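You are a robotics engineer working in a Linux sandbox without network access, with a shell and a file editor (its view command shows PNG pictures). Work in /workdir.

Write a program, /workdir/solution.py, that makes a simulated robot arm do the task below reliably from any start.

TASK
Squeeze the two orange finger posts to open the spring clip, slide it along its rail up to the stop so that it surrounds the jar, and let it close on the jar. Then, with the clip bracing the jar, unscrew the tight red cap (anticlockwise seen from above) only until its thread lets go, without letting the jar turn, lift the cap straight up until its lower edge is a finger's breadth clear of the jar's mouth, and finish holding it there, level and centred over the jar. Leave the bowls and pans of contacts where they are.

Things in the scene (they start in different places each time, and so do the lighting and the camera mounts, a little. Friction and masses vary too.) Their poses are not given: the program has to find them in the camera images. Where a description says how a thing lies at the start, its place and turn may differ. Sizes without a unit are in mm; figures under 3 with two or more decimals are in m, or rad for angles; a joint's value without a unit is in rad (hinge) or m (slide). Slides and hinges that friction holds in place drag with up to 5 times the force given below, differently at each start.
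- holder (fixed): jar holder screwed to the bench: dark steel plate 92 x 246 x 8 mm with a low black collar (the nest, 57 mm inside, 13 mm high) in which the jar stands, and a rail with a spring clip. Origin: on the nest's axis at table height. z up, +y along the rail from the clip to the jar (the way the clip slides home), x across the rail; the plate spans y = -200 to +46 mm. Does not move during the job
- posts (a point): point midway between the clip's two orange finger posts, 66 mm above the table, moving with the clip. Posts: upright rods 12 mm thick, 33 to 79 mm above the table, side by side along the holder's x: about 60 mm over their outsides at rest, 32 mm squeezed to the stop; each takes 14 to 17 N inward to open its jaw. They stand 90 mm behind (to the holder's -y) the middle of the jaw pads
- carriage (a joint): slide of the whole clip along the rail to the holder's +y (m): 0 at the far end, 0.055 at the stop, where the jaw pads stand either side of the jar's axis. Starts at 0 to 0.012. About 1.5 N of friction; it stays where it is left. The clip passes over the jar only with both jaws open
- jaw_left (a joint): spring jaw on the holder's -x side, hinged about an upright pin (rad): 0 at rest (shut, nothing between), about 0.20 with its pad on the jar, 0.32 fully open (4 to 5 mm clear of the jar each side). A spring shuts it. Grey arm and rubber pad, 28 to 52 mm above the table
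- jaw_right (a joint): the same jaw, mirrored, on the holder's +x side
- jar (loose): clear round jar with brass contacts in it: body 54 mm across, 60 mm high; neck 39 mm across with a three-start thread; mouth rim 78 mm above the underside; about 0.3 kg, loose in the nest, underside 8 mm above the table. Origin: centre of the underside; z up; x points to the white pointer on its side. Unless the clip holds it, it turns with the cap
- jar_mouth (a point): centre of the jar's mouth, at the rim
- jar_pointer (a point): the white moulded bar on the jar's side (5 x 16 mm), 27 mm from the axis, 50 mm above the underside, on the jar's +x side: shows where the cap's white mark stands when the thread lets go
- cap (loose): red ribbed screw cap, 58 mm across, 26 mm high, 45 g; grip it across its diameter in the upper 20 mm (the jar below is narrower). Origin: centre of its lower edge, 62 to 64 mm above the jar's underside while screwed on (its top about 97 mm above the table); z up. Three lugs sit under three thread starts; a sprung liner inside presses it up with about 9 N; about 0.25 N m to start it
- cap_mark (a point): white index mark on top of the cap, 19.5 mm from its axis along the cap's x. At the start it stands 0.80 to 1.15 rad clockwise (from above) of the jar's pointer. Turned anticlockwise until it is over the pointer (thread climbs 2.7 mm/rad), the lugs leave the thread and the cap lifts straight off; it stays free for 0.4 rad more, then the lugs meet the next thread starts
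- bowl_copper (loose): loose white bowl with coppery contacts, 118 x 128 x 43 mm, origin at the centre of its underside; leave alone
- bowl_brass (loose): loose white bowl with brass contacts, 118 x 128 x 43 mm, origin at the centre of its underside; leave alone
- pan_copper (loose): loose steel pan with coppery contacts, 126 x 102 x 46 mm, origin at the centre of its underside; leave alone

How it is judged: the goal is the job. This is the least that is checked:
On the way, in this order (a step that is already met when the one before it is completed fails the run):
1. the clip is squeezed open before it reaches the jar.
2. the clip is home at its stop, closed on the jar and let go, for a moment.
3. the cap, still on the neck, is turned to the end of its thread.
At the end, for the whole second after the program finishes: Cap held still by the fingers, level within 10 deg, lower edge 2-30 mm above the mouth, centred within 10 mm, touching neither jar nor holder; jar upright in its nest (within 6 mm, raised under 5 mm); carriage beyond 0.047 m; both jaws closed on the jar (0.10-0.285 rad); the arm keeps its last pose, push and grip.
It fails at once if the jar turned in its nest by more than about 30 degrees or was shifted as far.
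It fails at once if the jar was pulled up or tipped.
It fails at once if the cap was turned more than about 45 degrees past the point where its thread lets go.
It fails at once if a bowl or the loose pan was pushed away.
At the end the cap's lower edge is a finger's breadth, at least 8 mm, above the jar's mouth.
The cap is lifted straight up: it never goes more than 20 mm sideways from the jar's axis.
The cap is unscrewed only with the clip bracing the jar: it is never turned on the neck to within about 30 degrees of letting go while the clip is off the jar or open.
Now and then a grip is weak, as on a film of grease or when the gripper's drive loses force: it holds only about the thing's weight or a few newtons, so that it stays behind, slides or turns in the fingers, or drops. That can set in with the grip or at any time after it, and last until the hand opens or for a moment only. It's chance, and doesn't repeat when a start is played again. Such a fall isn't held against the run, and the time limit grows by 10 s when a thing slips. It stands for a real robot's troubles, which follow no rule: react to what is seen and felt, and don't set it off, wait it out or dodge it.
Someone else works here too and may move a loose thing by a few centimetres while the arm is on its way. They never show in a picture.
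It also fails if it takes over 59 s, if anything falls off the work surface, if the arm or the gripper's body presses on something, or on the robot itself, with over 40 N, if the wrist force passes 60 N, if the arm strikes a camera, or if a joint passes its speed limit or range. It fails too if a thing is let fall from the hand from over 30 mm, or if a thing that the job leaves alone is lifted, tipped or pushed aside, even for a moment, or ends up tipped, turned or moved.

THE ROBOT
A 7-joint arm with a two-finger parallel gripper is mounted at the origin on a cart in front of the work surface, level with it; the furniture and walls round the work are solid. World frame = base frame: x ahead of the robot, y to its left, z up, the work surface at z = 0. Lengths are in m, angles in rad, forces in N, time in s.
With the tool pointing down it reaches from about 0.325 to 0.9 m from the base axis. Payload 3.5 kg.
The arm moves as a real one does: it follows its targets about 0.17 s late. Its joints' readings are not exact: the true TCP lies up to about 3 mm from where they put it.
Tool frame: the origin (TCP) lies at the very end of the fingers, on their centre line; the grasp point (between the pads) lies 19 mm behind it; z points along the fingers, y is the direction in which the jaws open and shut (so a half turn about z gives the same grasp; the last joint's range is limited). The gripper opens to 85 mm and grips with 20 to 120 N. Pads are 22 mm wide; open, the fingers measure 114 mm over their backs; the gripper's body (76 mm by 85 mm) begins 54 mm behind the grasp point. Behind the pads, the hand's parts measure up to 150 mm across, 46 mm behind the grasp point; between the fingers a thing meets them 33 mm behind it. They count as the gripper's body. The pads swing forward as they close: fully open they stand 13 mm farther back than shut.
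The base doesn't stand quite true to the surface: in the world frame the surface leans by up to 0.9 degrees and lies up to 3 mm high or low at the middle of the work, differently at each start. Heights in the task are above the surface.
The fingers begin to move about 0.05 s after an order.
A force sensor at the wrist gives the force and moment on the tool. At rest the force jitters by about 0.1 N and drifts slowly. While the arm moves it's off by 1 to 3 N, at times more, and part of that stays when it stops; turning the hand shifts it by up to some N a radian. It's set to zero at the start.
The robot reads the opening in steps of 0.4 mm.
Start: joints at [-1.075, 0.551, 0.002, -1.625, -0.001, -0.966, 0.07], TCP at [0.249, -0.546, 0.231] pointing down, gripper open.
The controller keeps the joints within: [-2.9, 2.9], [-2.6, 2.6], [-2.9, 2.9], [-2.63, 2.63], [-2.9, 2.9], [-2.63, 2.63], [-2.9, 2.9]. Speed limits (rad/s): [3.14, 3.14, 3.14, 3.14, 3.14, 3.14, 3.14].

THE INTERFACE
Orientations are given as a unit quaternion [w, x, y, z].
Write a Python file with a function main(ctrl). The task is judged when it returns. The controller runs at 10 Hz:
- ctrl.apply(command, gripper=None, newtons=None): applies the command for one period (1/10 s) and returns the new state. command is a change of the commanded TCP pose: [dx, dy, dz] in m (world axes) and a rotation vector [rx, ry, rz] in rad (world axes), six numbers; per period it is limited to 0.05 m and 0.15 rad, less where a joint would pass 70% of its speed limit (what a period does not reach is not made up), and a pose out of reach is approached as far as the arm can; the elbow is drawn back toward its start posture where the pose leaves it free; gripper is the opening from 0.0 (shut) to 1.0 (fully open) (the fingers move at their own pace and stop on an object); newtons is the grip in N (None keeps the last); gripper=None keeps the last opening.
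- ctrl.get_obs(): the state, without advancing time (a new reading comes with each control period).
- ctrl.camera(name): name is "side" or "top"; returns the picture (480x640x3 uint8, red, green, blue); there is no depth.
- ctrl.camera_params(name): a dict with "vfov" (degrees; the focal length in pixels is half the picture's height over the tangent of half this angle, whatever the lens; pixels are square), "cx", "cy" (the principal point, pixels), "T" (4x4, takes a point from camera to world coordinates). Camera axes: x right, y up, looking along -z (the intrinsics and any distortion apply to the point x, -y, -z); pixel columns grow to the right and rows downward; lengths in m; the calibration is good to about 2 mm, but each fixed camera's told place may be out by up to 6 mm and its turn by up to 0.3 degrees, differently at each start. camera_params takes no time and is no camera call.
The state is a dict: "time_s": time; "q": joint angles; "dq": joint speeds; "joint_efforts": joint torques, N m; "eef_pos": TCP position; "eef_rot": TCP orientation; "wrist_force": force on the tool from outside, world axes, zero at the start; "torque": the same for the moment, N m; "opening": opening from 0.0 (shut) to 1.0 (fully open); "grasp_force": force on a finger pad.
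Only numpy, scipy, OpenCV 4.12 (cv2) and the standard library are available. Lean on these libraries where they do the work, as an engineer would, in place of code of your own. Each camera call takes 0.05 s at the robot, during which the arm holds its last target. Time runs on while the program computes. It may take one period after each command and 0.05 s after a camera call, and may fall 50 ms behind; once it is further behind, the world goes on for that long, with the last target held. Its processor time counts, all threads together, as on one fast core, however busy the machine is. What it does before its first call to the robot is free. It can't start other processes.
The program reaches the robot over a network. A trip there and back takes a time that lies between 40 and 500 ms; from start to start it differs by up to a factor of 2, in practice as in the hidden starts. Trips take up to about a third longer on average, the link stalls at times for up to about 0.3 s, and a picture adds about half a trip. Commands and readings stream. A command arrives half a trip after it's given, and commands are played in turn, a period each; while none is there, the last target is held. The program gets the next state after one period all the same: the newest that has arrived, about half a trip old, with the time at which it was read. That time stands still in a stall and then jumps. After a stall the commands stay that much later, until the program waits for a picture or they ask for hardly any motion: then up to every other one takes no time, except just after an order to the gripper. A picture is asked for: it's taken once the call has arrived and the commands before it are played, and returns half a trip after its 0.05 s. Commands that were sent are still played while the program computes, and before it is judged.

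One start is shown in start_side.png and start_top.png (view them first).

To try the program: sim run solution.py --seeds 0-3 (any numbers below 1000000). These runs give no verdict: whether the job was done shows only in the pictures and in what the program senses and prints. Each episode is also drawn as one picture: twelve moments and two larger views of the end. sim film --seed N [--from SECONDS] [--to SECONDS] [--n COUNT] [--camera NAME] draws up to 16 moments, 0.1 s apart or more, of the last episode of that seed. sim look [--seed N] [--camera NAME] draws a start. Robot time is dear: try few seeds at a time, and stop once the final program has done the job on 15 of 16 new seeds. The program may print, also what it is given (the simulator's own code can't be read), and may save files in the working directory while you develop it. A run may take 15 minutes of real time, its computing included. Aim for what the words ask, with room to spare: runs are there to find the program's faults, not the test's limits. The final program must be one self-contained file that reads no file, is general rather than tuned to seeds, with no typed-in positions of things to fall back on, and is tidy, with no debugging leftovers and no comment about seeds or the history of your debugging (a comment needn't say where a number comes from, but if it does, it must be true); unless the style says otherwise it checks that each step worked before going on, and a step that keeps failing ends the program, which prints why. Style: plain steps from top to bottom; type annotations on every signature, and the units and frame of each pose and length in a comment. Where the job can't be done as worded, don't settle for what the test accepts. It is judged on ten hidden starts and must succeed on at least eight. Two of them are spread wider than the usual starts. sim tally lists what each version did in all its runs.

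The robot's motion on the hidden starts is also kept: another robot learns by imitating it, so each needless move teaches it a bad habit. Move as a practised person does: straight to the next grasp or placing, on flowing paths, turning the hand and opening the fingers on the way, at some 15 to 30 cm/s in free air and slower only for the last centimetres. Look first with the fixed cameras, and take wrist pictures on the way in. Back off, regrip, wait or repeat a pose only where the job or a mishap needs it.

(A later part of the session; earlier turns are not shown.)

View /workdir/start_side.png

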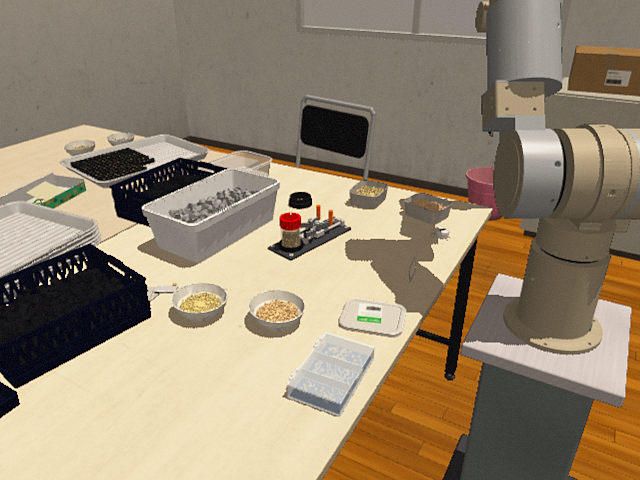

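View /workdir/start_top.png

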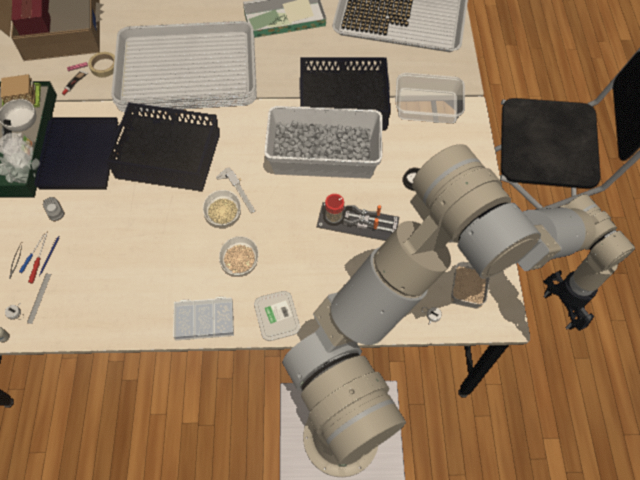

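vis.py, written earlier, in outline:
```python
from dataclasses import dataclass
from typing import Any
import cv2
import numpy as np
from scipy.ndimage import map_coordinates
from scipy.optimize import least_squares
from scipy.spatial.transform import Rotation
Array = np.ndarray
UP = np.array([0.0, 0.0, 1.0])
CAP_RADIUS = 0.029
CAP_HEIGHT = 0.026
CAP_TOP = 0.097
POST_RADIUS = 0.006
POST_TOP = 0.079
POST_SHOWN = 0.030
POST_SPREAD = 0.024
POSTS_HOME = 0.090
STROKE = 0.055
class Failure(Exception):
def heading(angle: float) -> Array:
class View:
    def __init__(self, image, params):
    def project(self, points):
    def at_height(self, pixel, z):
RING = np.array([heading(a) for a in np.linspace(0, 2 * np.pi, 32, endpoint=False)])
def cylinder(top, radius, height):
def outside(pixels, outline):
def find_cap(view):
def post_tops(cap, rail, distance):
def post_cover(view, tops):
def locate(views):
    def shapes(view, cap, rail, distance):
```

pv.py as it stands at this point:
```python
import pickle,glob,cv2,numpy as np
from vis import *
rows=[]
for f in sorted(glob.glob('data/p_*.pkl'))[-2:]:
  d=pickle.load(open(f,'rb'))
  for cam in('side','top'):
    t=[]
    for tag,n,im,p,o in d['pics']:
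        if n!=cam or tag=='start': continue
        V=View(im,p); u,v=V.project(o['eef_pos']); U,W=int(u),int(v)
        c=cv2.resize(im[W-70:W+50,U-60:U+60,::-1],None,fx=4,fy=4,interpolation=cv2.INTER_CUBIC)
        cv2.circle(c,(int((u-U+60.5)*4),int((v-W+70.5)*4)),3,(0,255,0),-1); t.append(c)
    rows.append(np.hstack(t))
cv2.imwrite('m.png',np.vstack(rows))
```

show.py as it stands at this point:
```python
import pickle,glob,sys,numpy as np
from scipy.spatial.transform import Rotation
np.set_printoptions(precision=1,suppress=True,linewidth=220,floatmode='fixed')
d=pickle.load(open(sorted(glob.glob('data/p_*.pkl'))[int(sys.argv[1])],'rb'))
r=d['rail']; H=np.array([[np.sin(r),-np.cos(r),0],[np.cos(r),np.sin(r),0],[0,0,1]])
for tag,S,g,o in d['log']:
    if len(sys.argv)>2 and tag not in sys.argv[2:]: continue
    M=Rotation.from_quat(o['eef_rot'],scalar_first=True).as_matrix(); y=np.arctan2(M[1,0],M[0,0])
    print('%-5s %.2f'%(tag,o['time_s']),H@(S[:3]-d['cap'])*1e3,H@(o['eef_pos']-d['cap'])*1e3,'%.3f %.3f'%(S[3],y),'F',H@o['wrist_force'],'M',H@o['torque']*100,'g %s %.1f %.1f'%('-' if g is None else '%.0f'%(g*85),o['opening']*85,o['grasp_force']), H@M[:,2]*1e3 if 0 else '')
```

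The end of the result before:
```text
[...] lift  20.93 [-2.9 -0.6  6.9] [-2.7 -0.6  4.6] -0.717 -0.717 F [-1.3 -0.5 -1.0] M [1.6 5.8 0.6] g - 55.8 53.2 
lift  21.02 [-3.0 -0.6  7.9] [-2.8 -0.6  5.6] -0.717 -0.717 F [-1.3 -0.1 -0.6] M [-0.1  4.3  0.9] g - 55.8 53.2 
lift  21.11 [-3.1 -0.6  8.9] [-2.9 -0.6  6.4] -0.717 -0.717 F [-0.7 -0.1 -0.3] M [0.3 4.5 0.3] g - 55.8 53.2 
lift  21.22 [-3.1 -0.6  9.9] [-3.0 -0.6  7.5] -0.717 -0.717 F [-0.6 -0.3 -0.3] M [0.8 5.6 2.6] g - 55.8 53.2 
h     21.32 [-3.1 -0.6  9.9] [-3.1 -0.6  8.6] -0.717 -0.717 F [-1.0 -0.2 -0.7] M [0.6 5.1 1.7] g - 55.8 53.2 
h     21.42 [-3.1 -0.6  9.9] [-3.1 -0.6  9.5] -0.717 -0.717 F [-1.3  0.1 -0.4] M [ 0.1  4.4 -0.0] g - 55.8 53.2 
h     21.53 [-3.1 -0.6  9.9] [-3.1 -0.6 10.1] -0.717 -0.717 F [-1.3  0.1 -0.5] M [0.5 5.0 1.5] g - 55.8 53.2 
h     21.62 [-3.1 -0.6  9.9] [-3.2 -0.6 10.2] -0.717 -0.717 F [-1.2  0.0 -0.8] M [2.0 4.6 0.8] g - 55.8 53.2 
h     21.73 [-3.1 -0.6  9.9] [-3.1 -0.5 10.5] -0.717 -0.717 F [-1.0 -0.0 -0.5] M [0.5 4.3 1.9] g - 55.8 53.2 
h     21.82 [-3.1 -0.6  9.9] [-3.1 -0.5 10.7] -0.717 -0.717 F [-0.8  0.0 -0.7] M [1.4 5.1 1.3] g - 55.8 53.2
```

```bash
cd /workdir; cat > pv.py <<'E'
import pickle,glob,cv2,sys,numpy as np
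from vis import *
rows=[]
for f in sorted(glob.glob('data/p_*.pkl'))[-int(sys.argv[1]):]:
    d=pickle.load(open(f,'rb')); t=[]
    for tag,n,im,p,o in d['pics']:
        if n!='side' or tag=='above': continue
        V=View(im,p); U,W=V.project(d['cap']).astype(int)
        t.append(cv2.resize(im[W-40:W+45,U-30:U+50,::-1],None,fx=5,fy=5,interpolation=cv2.INTER_CUBIC))
    rows.append(np.hstack(t))
cv2.imwrite('m.png',np.vstack(rows))
E
sim run probe.py --seeds 1-3; for i in 1 2 3; do echo; python3 show.py -$i turn lift| awk 'NR<62' | sed -E 's/^(\S+) +(\S+) \[[^]]*\]/\1/' | cut -c1-110; done;  python3 pv.py 4
```

View /workdir/m.png

```text
seed 1: ran (23.15 s, 0.08 s of it while the program computed)
  peaks (forces smoothed over 0.04 s; joint_speed as a share of its limit): {'wrist_N': 21.54, 'joint_speed': 0.22}
  printed:
    [-2.    2.25] 0.8861169219017029 2.0715769771714405 0.1387944785707116
    side [ 1.5 -2. ] 0.8216838836669922 raw [-3.91564131  4.64734646  3.71868242] top only [-1.08525715 -1.05645018  3.41726355] z 0.09403713123905928 resid px [array([-0.09710283, -0.33816725]), array([-0.27322755,  0.63195966])]
    home [ 6.71220323e-03 -8.98107660e+01 -4.28927605e+01]
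seed 2: ran (23.37 s, 0.1 s of it while the program computed)
  peaks (forces smoothed over 0.04 s; joint_speed as a share of its limit): {'wrist_N': 21.62, 'joint_speed': 0.25}
  printed:
    [ 0.75 -2.75] 0.8955255150794983 1.278459336688148 0.13745559942782665
    side [-3.25  0.  ] 0.7659355998039246 raw [8.44561194 2.41155011 1.54011135] top only [1.78241565 0.56473178 1.17968515] z 0.09447153564695296 resid px [array([-0.04626995, -0.24468103]), array([-0.24314488,  0.3851933 ])]
    home [  2.62485172 -90.28258523 -42.34711882]
seed 3: ran (23.43 s, 0.12 s of it while the program computed)
  peaks (forces smoothed over 0.04 s; joint_speed as a share of its limit): {'wrist_N': 17.92, 'joint_speed': 0.23}
  printed:
    [ 3.75 -1.5 ] 0.895050048828125 1.2486463017613 0.13807214597434708
    side [ 1.   -3.25] 0.7383927702903748 raw [  7.80042803 -10.32101071   1.78546363] top only [-2.18435626 -2.00742356  2.89730225] z 0.09534629741660376 resid px [array([ 0.14637641, -0.04294904]), array([-0.36279516, -0.43552195])]
    home [  6.22044205 -90.97827061 -41.09170868]
seed 1 drawn, picture: /workdir/pics/film_20_1.png
seed 2 drawn, picture: /workdir/pics/film_20_2.png
seed 3 drawn, picture: /workdir/pics/film_20_3.png
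3 run

turn [  2.5   0.0 -23.2] -1.833 -1.863 F [ 0.0 -0.6  3.6] M [-1.8 -4.7  1.6] g - 55.8 52.2 
turn [  2.4   0.0 -23.1] -1.803 -1.857 F [ 0.2 -0.7  2.9] M [-3.5 -4.7 -3.6] g - 55.8 52.2 
turn [  2.3   0.0 -23.1] -1.773 -1.838 F [-0.0 -0.6  3.0] M [-4.2 -3.0 -3.9] g - 55.8 52.2 
turn [  2.2   0.1 -23.0] -1.743 -1.809 F [-0.4 -0.4  2.5] M [-0.3 -1.4 -4.8] g - 55.8 52.3 
turn [  2.1   0.1 -22.9] -1.713 -1.780 F [-0.0 -0.5  2.8] M [ 1.3  3.6 -5.9] g - 55.8 52.3 
turn [  2.1   0.1 -22.8] -1.683 -1.750 F [-0.4 -0.5  2.1] M [ 4.1  7.7 -6.8] g - 55.8 52.3 
turn [  2.0   0.0 -22.7] -1.653 -1.720 F [-0.5 -0.8  2.1] M [ 2.3 12.7 -3.8] g - 55.8 52.3 
turn [  2.0  -0.0 -22.7] -1.623 -1.690 F [-1.0 -0.2  2.3] M [ 1.2 14.5 -4.3] g - 55.8 52.4 
turn [  2.1  -0.0 -22.6] -1.593 -1.660 F [-0.9 -0.2  2.3] M [ 1.7 14.0 -4.9] g - 55.8 52.4 
turn [  2.1  -0.0 -22.5] -1.563 -1.630 F [-0.6 -0.2  2.1] M [-0.1 14.0 -3.8] g - 55.8 52.4 
turn [  2.1  -0.0 -22.4] -1.533 -1.600 F [-0.9 -0.2  1.6] M [ 0.9 12.2 -3.3] g - 55.8 52.5 
turn [  2.2  -0.0 -22.3] -1.503 -1.570 F [-0.8 -0.6  1.2] M [ 0.1  9.8 -4.5] g - 55.8 52.5 
turn [  2.2   0.0 -22.2] -1.473 -1.540 F [-0.7 -0.4  1.1] M [ 0.7  8.7 -5.2] g - 55.8 52.6 
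turn [  2.2   0.0 -22.1] -1.443 -1.513 F [-1.1 -0.9  0.5] M [-0.9  4.0 -6.1] g - 55.8 52.6 
turn [  2.2   0.1 -22.0] -1.413 -1.480 F [-0.6 -0.0  0.9] M [ 0.4  1.8 -4.3] g - 55.8 52.7 
turn [  2.2   0.1 -22.0] -1.383 -1.450 F [ 0.0 -0.4  0.7] M [ 1.2 -2.3 -4.0] g - 55.8 52.8 
turn [  2.2   0.1 -21.9] -1.353 -1.420 F [-0.3 -0.2 -0.3] M [ 2.7 -4.8 -4.2] g - 55.8 52.8 
turn [  2.2   0.1 -21.8] -1.323 -1.390 F [-0.5 -0.7 -0.0] M [ 2.9 -6.1 -5.8] g - 55.8 52.8 
turn [  2.1   0.2 -21.7] -1.293 -1.360 F [-0.1 -0.1 -0.1] M [ 5.8 -6.9 -5.2] g - 55.8 52.9 
turn [  2.1   0.2 -21.6] -1.263 -1.333 F [-0.1  0.3 -0.1] M [ 6.5 -7.8 -5.1] g - 55.8 52.9 
turn [  2.0   0.3 -21.6] -1.233 -1.300 F [-0.8  0.5 -0.8] M [12.1 -7.2 -4.9] g - 55.8 52.9 
turn [  2.0   0.4 -21.5] -1.203 -1.270 F [-0.5  0.8 -0.5] M [15.8 -6.9 -3.6] g - 55.8 53.0 
turn [  2.0   0.3 -21.4] -1.173 -1.242 F [ 0.2  0.6 -0.5] M [15.7 -7.6 -3.1] g - 55.8 53.0 
turn [  2.0   0.2 -21.3] -1.143 -1.210 F [-0.1  0.5 -0.9] M [ 12.8 -10.2  -4.3] g - 55.8 53.1 
turn [  2.0   0.2 -21.2] -1.113 -1.180 F [ 0.4  0.6 -1.1] M [ 12.6 -13.5  -4.5] g - 55.8 53.1 
turn [  2.0   0.2 -21.1] -1.083 -1.150 F [-0.1  0.6 -0.9] M [ 13.8 -12.7  -3.3] g - 55.8 53.1 
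turn [  2.0   0.2 -21.1] -1.053 -1.125 F [-0.1  0.5 -0.9] M [ 11.1 -11.8  -7.0] g - 55.8 53.1 
turn [  1.9   0.2 -21.0] -1.023 -1.090 F [ 0.8  0.3 -1.1] M [  8.8 -11.3  -4.2] g - 55.8 53.1 
turn [  1.9   0.2 -20.9] -0.993 -1.063 F [ 0.1 -0.2 -1.1] M [ 6.5 -7.7 -5.3] g - 55.8 53.1 
turn [  1.9   0.2 -20.8] -0.963 -1.030 F [-0.4 -0.3 -1.7] M [ 6.5 -7.0 -3.3] g - 55.8 53.1 
turn [  1.9   0.3 -20.7] -0.933 -1.000 F [-0.1 -0.2 -1.3] M [ 4.3 -5.4 -3.9] g - 55.8 53.1 
turn [  1.9   0.3 -20.7] -0.903 -0.973 F [ 0.2 -0.1 -0.9] M [ 3.6 -2.4 -4.4] g - 55.8 53.1 
turn [  1.8   0.3 -20.6] -0.873 -0.940 F [-0.6 -0.1 -1.7] M [ 3.6  4.3 -7.5] g - 55.8 53.1 
turn [  1.7   0.3 -20.5] -0.843 -0.910 F [-0.8 -0.5 -1.1] M [ 0.5 14.8 -6.1] g - 55.8 53.2 
turn [  1.5   0.2 -20.4] -0.813 -0.880 F [-1.6 -0.5 -0.4] M [-5.6 27.9 -8.6] g - 55.8 53.2 
turn [  1.5   0.1 -20.3] -0.783 -0.850 F [-2.5 -1.1  0.5] M [-12.3  37.7  -8.1] g - 55.8 53.3 
turn [  1.5   0.0 -20.3] -0.753 -0.838 F [-2.5 -1.3  0.5] M [-14.9  42.0  -4.7] g - 55.8 53.3 
turn [  1.7  -0.2 -19.9] -0.723 -0.793 F [-2.9 -1.9  3.5] M [-38.1  56.5  -2.3] g - 55.8 53.6 
turn [  1.6  -0.3 -19.8] -0.693 -0.768 F [-2.7 -2.0  3.5] M [-43.5  56.3  -5.9] g - 55.8 53.6 
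turn [  1.6  -0.3 -19.8] -0.663 -0.743 F [-3.4 -2.6  3.7] M [-56.4  60.8  -5.4] g - 55.8 53.6 
lift [  1.5  -0.2 -19.6] -0.663 -0.663 F [-3.2 -4.8  4.2] M [-107.3   65.6   -4.3] g - 55.8 53.7 
lift [  1.5  -0.2 -19.5] -0.663 -0.662 F [-2.5 -4.8  2.5] M [-100.3   55.8   -4.9] g - 55.8 53.6 
lift [  1.5  -0.2 -19.1] -0.663 -0.662 F [-2.0 -4.3  1.6] M [-92.2  42.6  -2.4] g - 55.8 53.5 
lift [  1.5  -0.2 -18.6] -0.663 -0.662 F [-1.7 -4.0  0.7] M [-86.9  32.6  -2.0] g - 55.8 53.5 
lift [  1.4  -0.1 -17.8] -0.663 -0.662 F [-1.0 -3.8 -0.1] M [-79.7  22.6  -0.6] g - 55.8 53.4 
lift [  1.5   0.2 -16.6] -0.663 -0.662 F [-0.6 -3.0 -1.5] M [-70.8   9.7  -1.2] g - 55.8 53.3 
lift [  1.5   0.4 -15.3] -0.663 -0.663 F [-0.4 -1.7 -1.1] M [-47.2  13.7  -1.0] g - 55.8 53.3 
lift [  1.1   1.2 -14.0] -0.663 -0.662 F [-1.1 -0.0 -0.9] M [-16.9  25.9  -0.2] g - 55.8 53.3 
lift [  1.1   1.2 -14.0] -0.663 -0.662 F [-1.2 -0.0 -1.1] M [-15.1  24.9  -0.6] g - 55.8 53.3 
lift [  1.4   0.5 -12.0] -0.663 -0.663 F [-0.8  0.2 -0.6] M [-5.6 14.3  1.3] g - 55.8 53.3 
lift [  1.5   0.3 -11.7] -0.663 -0.663 F [-0.3  0.1 -0.6] M [-1.6  7.6  0.7] g - 55.8 53.3 
lift [  1.5   0.0 -11.3] -0.663 -0.663 F [ 0.1  0.5 -0.8] M [ 2.4 -0.7  0.3] g - 55.8 53.3 
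lift [  1.3  -0.1 -10.4] -0.663 -0.663 F [ 0.3  0.5 -0.8] M [ 1.0  0.7 -0.2] g - 55.8 53.3 
lift [ 1.2 -0.2 -9.4] -0.663 -0.663 F [ 0.2  0.5 -0.9] M [ 1.5 -0.3  0.5] g - 55.8 53.3 
lift [ 1.1 -0.3 -8.4] -0.663 -0.663 F [ 0.3  0.5 -0.6] M [ 3.6 -1.0 -1.7] g - 55.8 53.3 
lift [ 1.0 -0.3 -7.5] -0.663 -0.663 F [ 0.2  0.2 -0.3] M [ 2.3 -0.6  0.4] g - 55.8 53.3 
lift [ 1.0 -0.3 -6.5] -0.663 -0.663 F [-0.0  0.1 -0.8] M [ 3.3 -0.1 -0.6] g - 55.8 53.3 
lift [ 1.0 -0.3 -5.5] -0.663 -0.663 F [ 0.1  0.7 -0.9] M [ 3.0 -0.3 -0.4] g - 55.8 53.3 
lift [ 1.0 -0.3 -4.5] -0.663 -0.663 F [ 0.0  0.5 -0.6] M [ 2.8  1.3 -1.5] g - 55.8 53.3 
lift [ 1.0 -0.2 -3.5] -0.663 -0.663 F [ 0.2  0.4 -0.6] M [ 1.3 -0.3 -0.0] g - 55.8 53.3 
lift [ 1.0 -0.2 -2.5] -0.663 -0.663 F [ 0.2  0.4 -0.6] M [ 0.7 -0.7 -0.5] g - 55.8 53.3 

turn [ -0.0   0.1 -23.2] -1.040 -1.070 F [ 0.6 -0.4  3.9] M [-9.9 -6.9 -1.5] g - 55.8 52.3 
turn [ -0.1   0.1 -23.2] -1.010 -1.066 F [ 0.7 -0.5  4.2] M [-11.3  -7.2  -3.9] g - 55.8 52.3 
turn [ -0.1   0.2 -23.2] -0.980 -1.046 F [ 1.3 -0.1  3.6] M [-4.3 -6.8 -3.6] g - 55.8 52.3 
turn [ -0.2   0.2 -23.1] -0.950 -1.020 F [ 0.3 -0.2  2.9] M [-0.1 -4.4 -2.8] g - 55.8 52.3 
turn [ -0.4   0.1 -23.0] -0.920 -0.994 F [0.2 0.6 3.2] M [ 6.3 -1.2 -3.4] g - 55.8 52.3 
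turn [ -0.4   0.1 -22.9] -0.890 -0.962 F [ 0.1 -0.1  2.9] M [ 7.9  5.8 -3.9] g - 55.8 52.3 
turn [ -0.4  -0.1 -22.8] -0.860 -0.932 F [-0.1  0.4  2.5] M [ 7.2  6.6 -3.1] g - 55.8 52.3 
turn [ -0.4  -0.1 -22.7] -0.830 -0.905 F [ 0.1 -0.3  2.4] M [ 4.5  6.4 -3.4] g - 55.8 52.3 
turn [ -0.3  -0.2 -22.6] -0.800 -0.872 F [ 0.3 -0.1  2.1] M [-1.8  6.6 -2.8] g - 55.8 52.4 
turn [ -0.3  -0.2 -22.5] -0.770 -0.842 F [ 0.3 -0.5  1.9] M [-1.7  6.9 -3.0] g - 55.8 52.4 
turn [ -0.2  -0.2 -22.5] -0.740 -0.817 F [ 0.6 -0.2  2.1] M [-4.1  3.1 -1.9] g - 55.8 52.5 
turn [ -0.2  -0.2 -22.4] -0.710 -0.785 F [ 0.8 -0.4  2.2] M [-5.2  2.8 -2.5] g - 55.8 52.5 
turn [ -0.2  -0.2 -22.3] -0.680 -0.755 F [ 0.6 -0.2  1.4] M [-5.7  2.6 -2.6] g - 55.8 52.6 
turn [ -0.1  -0.1 -22.2] -0.650 -0.722 F [0.7 0.3 1.2] M [-3.8  0.8 -2.4] g - 55.8 52.6 
turn [ -0.1  -0.1 -22.1] -0.620 -0.699 F [0.6 0.7 0.6] M [-2.1 -2.4 -2.1] g - 55.8 52.6 
turn [ -0.1  -0.0 -22.0] -0.590 -0.662 F [1.2 0.4 0.9] M [ 0.7 -1.8 -2.9] g - 55.8 52.7 
turn [ -0.1  -0.0 -22.0] -0.560 -0.634 F [1.3 0.0 0.7] M [ 1.7 -1.6 -3.0] g - 55.8 52.7 
turn [ -0.1  -0.0 -21.9] -0.530 -0.605 F [1.2 0.1 0.4] M [ 0.5 -2.9 -2.9] g - 55.8 52.7 
turn [ -0.1  -0.0 -21.8] -0.500 -0.576 F [1.0 0.1 0.4] M [ 1.3 -2.0 -1.8] g - 55.8 52.8 
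turn [ -0.1  -0.0 -21.7] -0.470 -0.544 F [ 0.8 -0.2  0.6] M [ 2.6 -2.0 -1.6] g - 55.8 52.8 
turn [ -0.1  -0.1 -21.6] -0.440 -0.514 F [ 0.7 -0.1  0.2] M [ 1.5 -0.8 -3.5] g - 55.8 52.8 
turn [ -0.1  -0.1 -21.6] -0.410 -0.484 F [ 0.6  0.2 -0.5] M [ 2.0 -0.5 -1.5] g - 55.8 52.8 
turn [ -0.0  -0.1 -21.5] -0.380 -0.454 F [ 1.1  0.8 -0.7] M [ 1.4 -3.0 -1.3] g - 55.8 52.9 
turn [  0.0  -0.1 -21.4] -0.350 -0.429 F [1.4 0.0 0.0] M [ 1.4 -4.9  0.2] g - 55.8 52.9 
turn [  0.0  -0.1 -21.3] -0.320 -0.394 F [ 1.7  0.6 -0.3] M [ 2.7 -4.0 -1.4] g - 55.8 52.9 
turn [  0.0  -0.1 -21.3] -0.290 -0.387 F [ 1.3  0.7 -0.5] M [ 0.9 -3.5  0.5] g - 55.8 52.9 
turn [  0.1  -0.0 -21.1] -0.260 -0.340 F [ 1.0  0.2 -1.2] M [ 2.9 -6.6 -0.7] g - 55.8 53.0 
turn [  0.1  -0.0 -21.1] -0.230 -0.315 F [ 1.6  0.8 -1.0] M [ 2.5 -3.5  0.1] g - 55.8 53.0 
turn [  0.2   0.0 -21.0] -0.200 -0.288 F [ 1.4  0.7 -0.7] M [ 3.2 -5.1  0.0] g - 55.8 53.0 
turn [  0.2   0.0 -20.9] -0.170 -0.261 F [ 1.3  0.1 -0.2] M [ 1.5 -6.5  0.5] g - 55.8 53.0 
turn [  0.3   0.0 -20.8] -0.140 -0.229 F [ 0.7  0.4 -0.2] M [ 2.4 -4.4 -1.7] g - 55.8 53.0 
turn [  0.6  -0.0 -20.5] -0.110 -0.199 F [1.4 1.1 1.1] M [-1.4 -6.1  2.0] g - 55.8 53.2 
turn [  0.7  -0.0 -20.3] -0.080 -0.169 F [2.1 1.4 2.3] M [-1.4 -4.5  2.7] g - 55.8 53.2 
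turn [  0.7  -0.0 -20.2] -0.050 -0.139 F [1.6 1.0 3.2] M [ 0.3 -0.9  2.5] g - 55.8 53.3 
turn [  0.8  -0.0 -20.2] -0.020 -0.109 F [1.3 0.9 3.1] M [-0.5 -6.8  0.9] g - 55.8 53.4 
turn [  0.8   0.0 -20.2] 0.010 -0.079 F [2.1 0.7 3.5] M [ -0.0 -10.0   2.3] g - 55.8 53.4 
turn [  0.8   0.1 -20.2] 0.040 -0.049 F [1.9 1.2 3.5] M [ 0.5 -7.5  1.4] g - 55.8 53.4 
turn [  0.7   0.2 -20.2] 0.070 -0.024 F [1.7 1.2 3.6] M [ 1.1 -2.9  0.4] g - 55.8 53.4 
turn [  0.6   0.2 -20.2] 0.100 0.008 F [2.1 0.9 3.4] M [ 1.3 -2.9  2.3] g - 55.8 53.4 
turn [  0.5   0.2 -20.1] 0.130 0.041 F [1.7 1.0 3.7] M [ 0.4 -0.7  2.1] g - 55.8 53.4 
lift [  0.5   0.3 -19.9] 0.130 0.130 F [0.4 1.0 3.6] M [-11.3  27.6   2.0] g - 55.8 53.4 
lift [  0.5   0.4 -19.8] 0.130 0.130 F [0.7 0.9 3.1] M [-11.2  24.3   3.0] g - 55.8 53.4 
lift [  0.4   0.4 -19.4] 0.130 0.130 F [1.0 0.7 2.4] M [-14.8  21.0   3.5] g - 55.8 53.3 
lift [  0.4   0.4 -18.9] 0.130 0.130 F [0.8 0.4 1.6] M [-18.6  17.3   4.9] g - 55.8 53.3 
lift [  0.3   0.6 -18.1] 0.130 0.130 F [0.7 0.9 0.9] M [-13.8  15.7   2.1] g - 55.8 53.2 
lift [  0.2   0.9 -17.1] 0.130 0.130 F [ 0.9  1.1 -0.7] M [-10.7  19.6   2.2] g - 55.8 53.1 
lift [  0.4   0.9 -15.8] 0.130 0.130 F [ 0.5  0.7 -0.6] M [-8.6 18.2  3.6] g - 55.8 53.1 
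lift [  0.7   0.8 -14.8] 0.130 0.130 F [ 1.1  1.3 -0.5] M [-0.6  3.8  4.4] g - 55.8 53.1 
lift [  1.1   0.8 -13.3] 0.130 0.130 F [ 1.6  1.1 -0.4] M [-3.6  1.2  3.0] g - 55.8 53.1 
lift [  1.0   0.8 -12.2] 0.130 0.130 F [ 1.4  1.3 -0.6] M [-2.9  1.6  4.1] g - 55.8 53.1 
lift [  1.0   0.8 -11.3] 0.130 0.130 F [ 1.6  1.2 -0.6] M [-0.8  1.2  4.1] g - 55.8 53.1 
lift [  1.0   0.8 -10.2] 0.130 0.130 F [ 2.1  1.5 -0.4] M [ 1.4 -0.6  3.0] g - 55.8 53.1 
lift [ 0.9  0.8 -9.3] 0.130 0.130 F [ 1.7  1.4 -0.4] M [ 1.6 -1.6  2.7] g - 55.8 53.1 
lift [ 0.9  0.8 -8.4] 0.130 0.130 F [ 2.1  1.3 -0.4] M [ 2.2 -1.1  3.9] g - 55.8 53.1 
lift [ 0.9  0.9 -7.3] 0.130 0.130 F [ 1.8  1.2 -0.6] M [ 0.6 -1.3  3.2] g - 55.8 53.1 
lift [ 1.0  0.9 -6.3] 0.130 0.130 F [ 1.6  1.5 -0.5] M [ 0.9 -1.5  3.1] g - 55.8 53.1 
lift [ 1.0  0.9 -5.3] 0.130 0.130 F [ 1.5  1.5 -0.4] M [ 1.3 -2.2  3.8] g - 55.8 53.1 
lift [ 1.1  1.0 -4.3] 0.130 0.130 F [ 1.7  1.3 -0.5] M [ 1.1 -0.1  3.4] g - 55.8 53.1 
lift [ 1.1  1.0 -3.3] 0.130 0.130 F [ 1.7  1.6 -0.6] M [ 2.5 -1.6  2.7] g - 55.8 53.1 
lift [ 1.1  1.0 -2.3] 0.130 0.130 F [ 1.6  1.7 -0.5] M [ 1.0 -3.2  3.4] g - 55.8 53.1 
lift [ 1.2  1.1 -1.3] 0.130 0.130 F [ 1.6  1.8 -0.4] M [ 1.5 -1.9  3.7] g - 55.8 53.1 

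turn [  6.1  -0.0 -23.2] -1.863 -1.893 F [-0.2 -0.6  3.4] M [-6.8  6.6  0.7] g - 55.8 52.2 
turn [  6.1  -0.0 -23.2] -1.833 -1.892 F [ 0.0 -0.9  3.3] M [-10.7   2.2  -2.3] g - 55.8 52.2 
turn [  6.0   0.0 -23.2] -1.803 -1.877 F [-0.0 -0.9  3.4] M [-8.4  2.3 -4.1] g - 55.8 52.2 
turn [  5.9   0.1 -23.1] -1.773 -1.853 F [ 0.3 -0.8  2.2] M [-5.4  0.9 -6.1] g - 55.8 52.2 
turn [  5.8   0.1 -23.0] -1.743 -1.824 F [ 0.2 -0.9  1.6] M [-0.4  2.4 -5.1] g - 55.8 52.3 
turn [  5.8   0.1 -22.9] -1.713 -1.792 F [-0.3 -0.4  1.9] M [ 0.0  4.2 -4.8] g - 55.8 52.3 
turn [  5.8   0.0 -22.8] -1.683 -1.765 F [ 0.2 -0.7  2.3] M [ 1.1  5.5 -6.2] g - 55.8 52.3 
turn [  5.8  -0.0 -22.7] -1.653 -1.735 F [-0.3 -0.0  1.9] M [ 0.5  6.3 -6.4] g - 55.8 52.4 
turn [  5.8  -0.1 -22.6] -1.623 -1.702 F [-1.0 -0.1  2.1] M [-3.4  5.2 -4.3] g - 55.8 52.4 
turn [  5.9  -0.1 -22.5] -1.593 -1.672 F [-1.0 -0.2  1.8] M [-2.6  2.9 -4.0] g - 55.8 52.4 
turn [  5.9  -0.1 -22.4] -1.563 -1.640 F [ 0.2 -0.6  1.4] M [-4.8 -0.9 -4.8] g - 55.8 52.4 
turn [  5.9  -0.1 -22.4] -1.533 -1.612 F [ 0.2 -0.3  1.3] M [-6.5 -2.5 -4.8] g - 55.8 52.5 
turn [  5.9  -0.1 -22.3] -1.503 -1.582 F [ 0.4 -0.3  1.4] M [-7.0 -5.1 -4.8] g - 55.8 52.5 
turn [  5.8  -0.1 -22.2] -1.473 -1.555 F [-0.4 -0.2  1.5] M [-6.4  1.3 -6.8] g - 55.8 52.5 
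turn [  5.6  -0.1 -22.2] -1.443 -1.523 F [-0.5 -0.5  1.6] M [-4.1 11.4 -7.1] g - 55.8 52.5 
turn [  5.4  -0.1 -22.1] -1.413 -1.498 F [-1.5 -0.2  1.8] M [-5.9 19.3 -6.7] g - 55.8 52.5 
turn [  5.3  -0.1 -22.1] -1.383 -1.462 F [-1.8 -0.5  2.1] M [-7.3 31.3 -6.8] g - 55.8 52.5 
turn [  5.2  -0.2 -22.0] -1.353 -1.433 F [-2.4 -0.8  2.2] M [-11.0  40.3  -8.6] g - 55.8 52.5 
turn [  5.2  -0.2 -22.0] -1.323 -1.430 F [-2.6 -0.9  2.4] M [-9.7 41.8 -7.4] g - 55.8 52.5 
turn [  5.2  -0.2 -22.0] -1.293 -1.430 F [-2.6 -0.9  2.4] M [-9.7 41.8 -7.4] g - 55.8 52.5 
turn [  5.1  -0.3 -21.8] -1.263 -1.361 F [-3.6 -1.0  2.3] M [-19.3  67.1  -7.5] g - 55.8 52.5 
turn [  5.1  -0.3 -21.8] -1.233 -1.349 F [-4.0 -1.1  2.8] M [-24.9  77.0  -8.9] g - 55.8 52.5 
turn [  5.1  -0.3 -21.8] -1.203 -1.332 F [-3.9 -0.9  2.7] M [-28.5  78.4  -8.1] g - 55.8 52.5 
turn [  5.0  -0.4 -21.7] -1.173 -1.303 F [-3.8 -1.3  2.3] M [-32.1  86.0  -8.4] g - 55.8 52.5 
turn [  5.1  -0.4 -21.6] -1.143 -1.272 F [-3.8 -1.4  2.4] M [-38.1  85.1  -7.7] g - 55.8 52.5 
turn [  5.1  -0.4 -21.5] -1.113 -1.242 F [-3.8 -2.0  1.9] M [-41.4  85.8  -7.9] g - 55.8 52.5 
turn [  5.0  -0.4 -21.4] -1.083 -1.218 F [-4.2 -2.0  1.5] M [-46.1  85.2  -7.5] g - 55.8 52.4 
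turn [  4.9  -0.4 -21.3] -1.053 -1.183 F [-4.4 -2.5  1.5] M [-46.5  89.2  -8.1] g - 55.8 52.4 
turn [  4.8  -0.4 -21.2] -1.023 -1.153 F [-4.7 -2.9  1.0] M [-46.8  88.0  -9.2] g - 55.8 52.5 
turn [  4.6  -0.4 -21.1] -0.993 -1.123 F [-4.8 -2.5  1.1] M [-46.9  89.1 -11.4] g - 55.8 52.5 
turn [  4.5  -0.4 -21.1] -0.963 -1.095 F [-4.1 -2.2  1.9] M [-47.5  89.7 -10.3] g - 55.8 52.5 
turn [  4.4  -0.5 -21.0] -0.933 -1.060 F [-4.3 -2.5  1.4] M [-47.4  88.1 -10.5] g - 55.8 52.5 
turn [  4.3  -0.6 -20.9] -0.903 -1.033 F [-5.3 -2.8  1.4] M [-49.3  88.0  -8.6] g - 55.8 52.5 
turn [  4.2  -0.7 -20.7] -0.873 -1.000 F [-4.6 -2.5  1.7] M [-49.1  87.7  -8.6] g - 55.8 52.5 
turn [  4.1  -0.8 -20.6] -0.843 -0.975 F [-4.8 -2.1  2.3] M [-49.6  86.4  -8.2] g - 55.8 52.5 
turn [  4.1  -0.9 -20.4] -0.813 -0.940 F [-4.3 -2.8  3.0] M [-53.8  88.2  -6.4] g - 55.8 52.6 
turn [  4.1  -1.0 -20.2] -0.783 -0.912 F [-4.3 -2.6  2.5] M [-54.3  87.5  -6.5] g - 55.8 52.6 
turn [  4.1  -1.1 -20.1] -0.753 -0.882 F [-4.8 -1.9  3.4] M [-55.0  82.0  -6.1] g - 55.8 52.6 
turn [  4.1  -1.1 -20.1] -0.723 -0.852 F [-3.4 -3.1  2.9] M [-61.8  65.4  -5.6] g - 55.8 52.5 
turn [  4.5  -0.7 -20.0] -0.693 -0.819 F [-2.4 -2.4  1.1] M [-56.9  49.6  -0.3] g - 55.8 52.6 
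lift [  3.2  -0.7 -19.9] -0.693 -0.693 F [ 0.9 -0.3  1.4] M [ -4.5 -14.9   1.0] g - 55.8 52.7 
lift [  3.0  -0.8 -19.8] -0.693 -0.693 F [0.7 0.2 1.1] M [  0.8 -16.0  -0.1] g - 55.8 52.7 
lift [  2.8  -0.9 -19.5] -0.693 -0.693 F [0.6 0.0 0.5] M [ 1.7 -9.7 -0.6] g - 55.8 52.8 
lift [  2.5  -1.0 -19.1] -0.693 -0.693 F [0.1 0.3 0.1] M [ 1.9 -5.2  0.3] g - 55.8 52.8 
lift [  2.4  -1.1 -18.2] -0.693 -0.693 F [-0.0  0.3 -0.9] M [ 0.8 -2.3  0.2] g - 55.8 53.0 
lift [  2.5  -1.0 -17.0] -0.693 -0.693 F [-0.1  0.4 -1.0] M [ 1.4 -0.2  0.7] g - 55.8 53.0 
lift [  2.8  -0.9 -15.7] -0.693 -0.693 F [-0.0  0.2 -0.7] M [-0.2 -1.3 -0.8] g - 55.8 53.0 
lift [  2.8  -0.9 -14.6] -0.693 -0.693 F [-0.2 -0.1 -1.0] M [ 0.8 -0.0  0.9] g - 55.8 53.0 
lift [  2.9  -0.9 -13.5] -0.693 -0.693 F [-0.3 -0.1 -0.8] M [ 0.7  0.3 -2.1] g - 55.8 53.0 
lift [  2.9  -0.9 -12.6] -0.693 -0.693 F [-0.3 -0.2 -0.6] M [ 3.1  1.0 -0.3] g - 55.8 53.0 
lift [  3.0  -0.9 -11.5] -0.693 -0.693 F [-0.0 -0.2 -0.8] M [ 1.0  0.2 -0.3] g - 55.8 53.0 
lift [  3.0  -0.9 -10.5] -0.693 -0.693 F [ 0.0 -0.2 -0.8] M [ 1.2 -1.3 -0.7] g - 55.8 53.0 
lift [ 3.0 -0.9 -9.6] -0.693 -0.693 F [-0.0  0.1 -0.6] M [ 2.0  0.2 -1.1] g - 55.8 53.0 
lift [ 2.9 -0.9 -8.6] -0.693 -0.693 F [-0.1  0.3 -0.5] M [0.1 0.5 0.4] g - 55.8 53.0 
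lift [ 2.9 -0.8 -7.5] -0.693 -0.693 F [ 0.4 -0.3 -0.5] M [ 0.6 -0.4 -0.6] g - 55.8 53.0 
lift [ 2.9 -0.8 -6.5] -0.693 -0.693 F [-0.2  0.2 -0.7] M [ 1.7 -0.1  1.3] g - 55.8 53.0 
lift [ 2.9 -0.8 -5.4] -0.693 -0.693 F [-0.3  0.3 -0.6] M [1.7 1.3 0.5] g - 55.8 53.0 
lift [ 2.9 -0.8 -4.4] -0.693 -0.693 F [-0.3  0.2 -0.7] M [-0.5 -0.7 -0.2] g - 55.8 53.0 
lift [ 2.9 -0.8 -3.4] -0.693 -0.693 F [-0.2 -0.1 -0.8] M [ 1.1  0.8 -1.3] g - 55.8 53.0 
lift [ 2.9 -0.8 -2.4] -0.693 -0.693 F [-0.5  0.1 -1.0] M [ 0.1 -0.1  0.1] g - 55.8 53.0 
lift [ 2.9 -0.8 -1.4] -0.693 -0.693 F [-0.4 -0.3 -0.9] M [ 0.9  0.3 -0.2] g - 55.8 53.0
```

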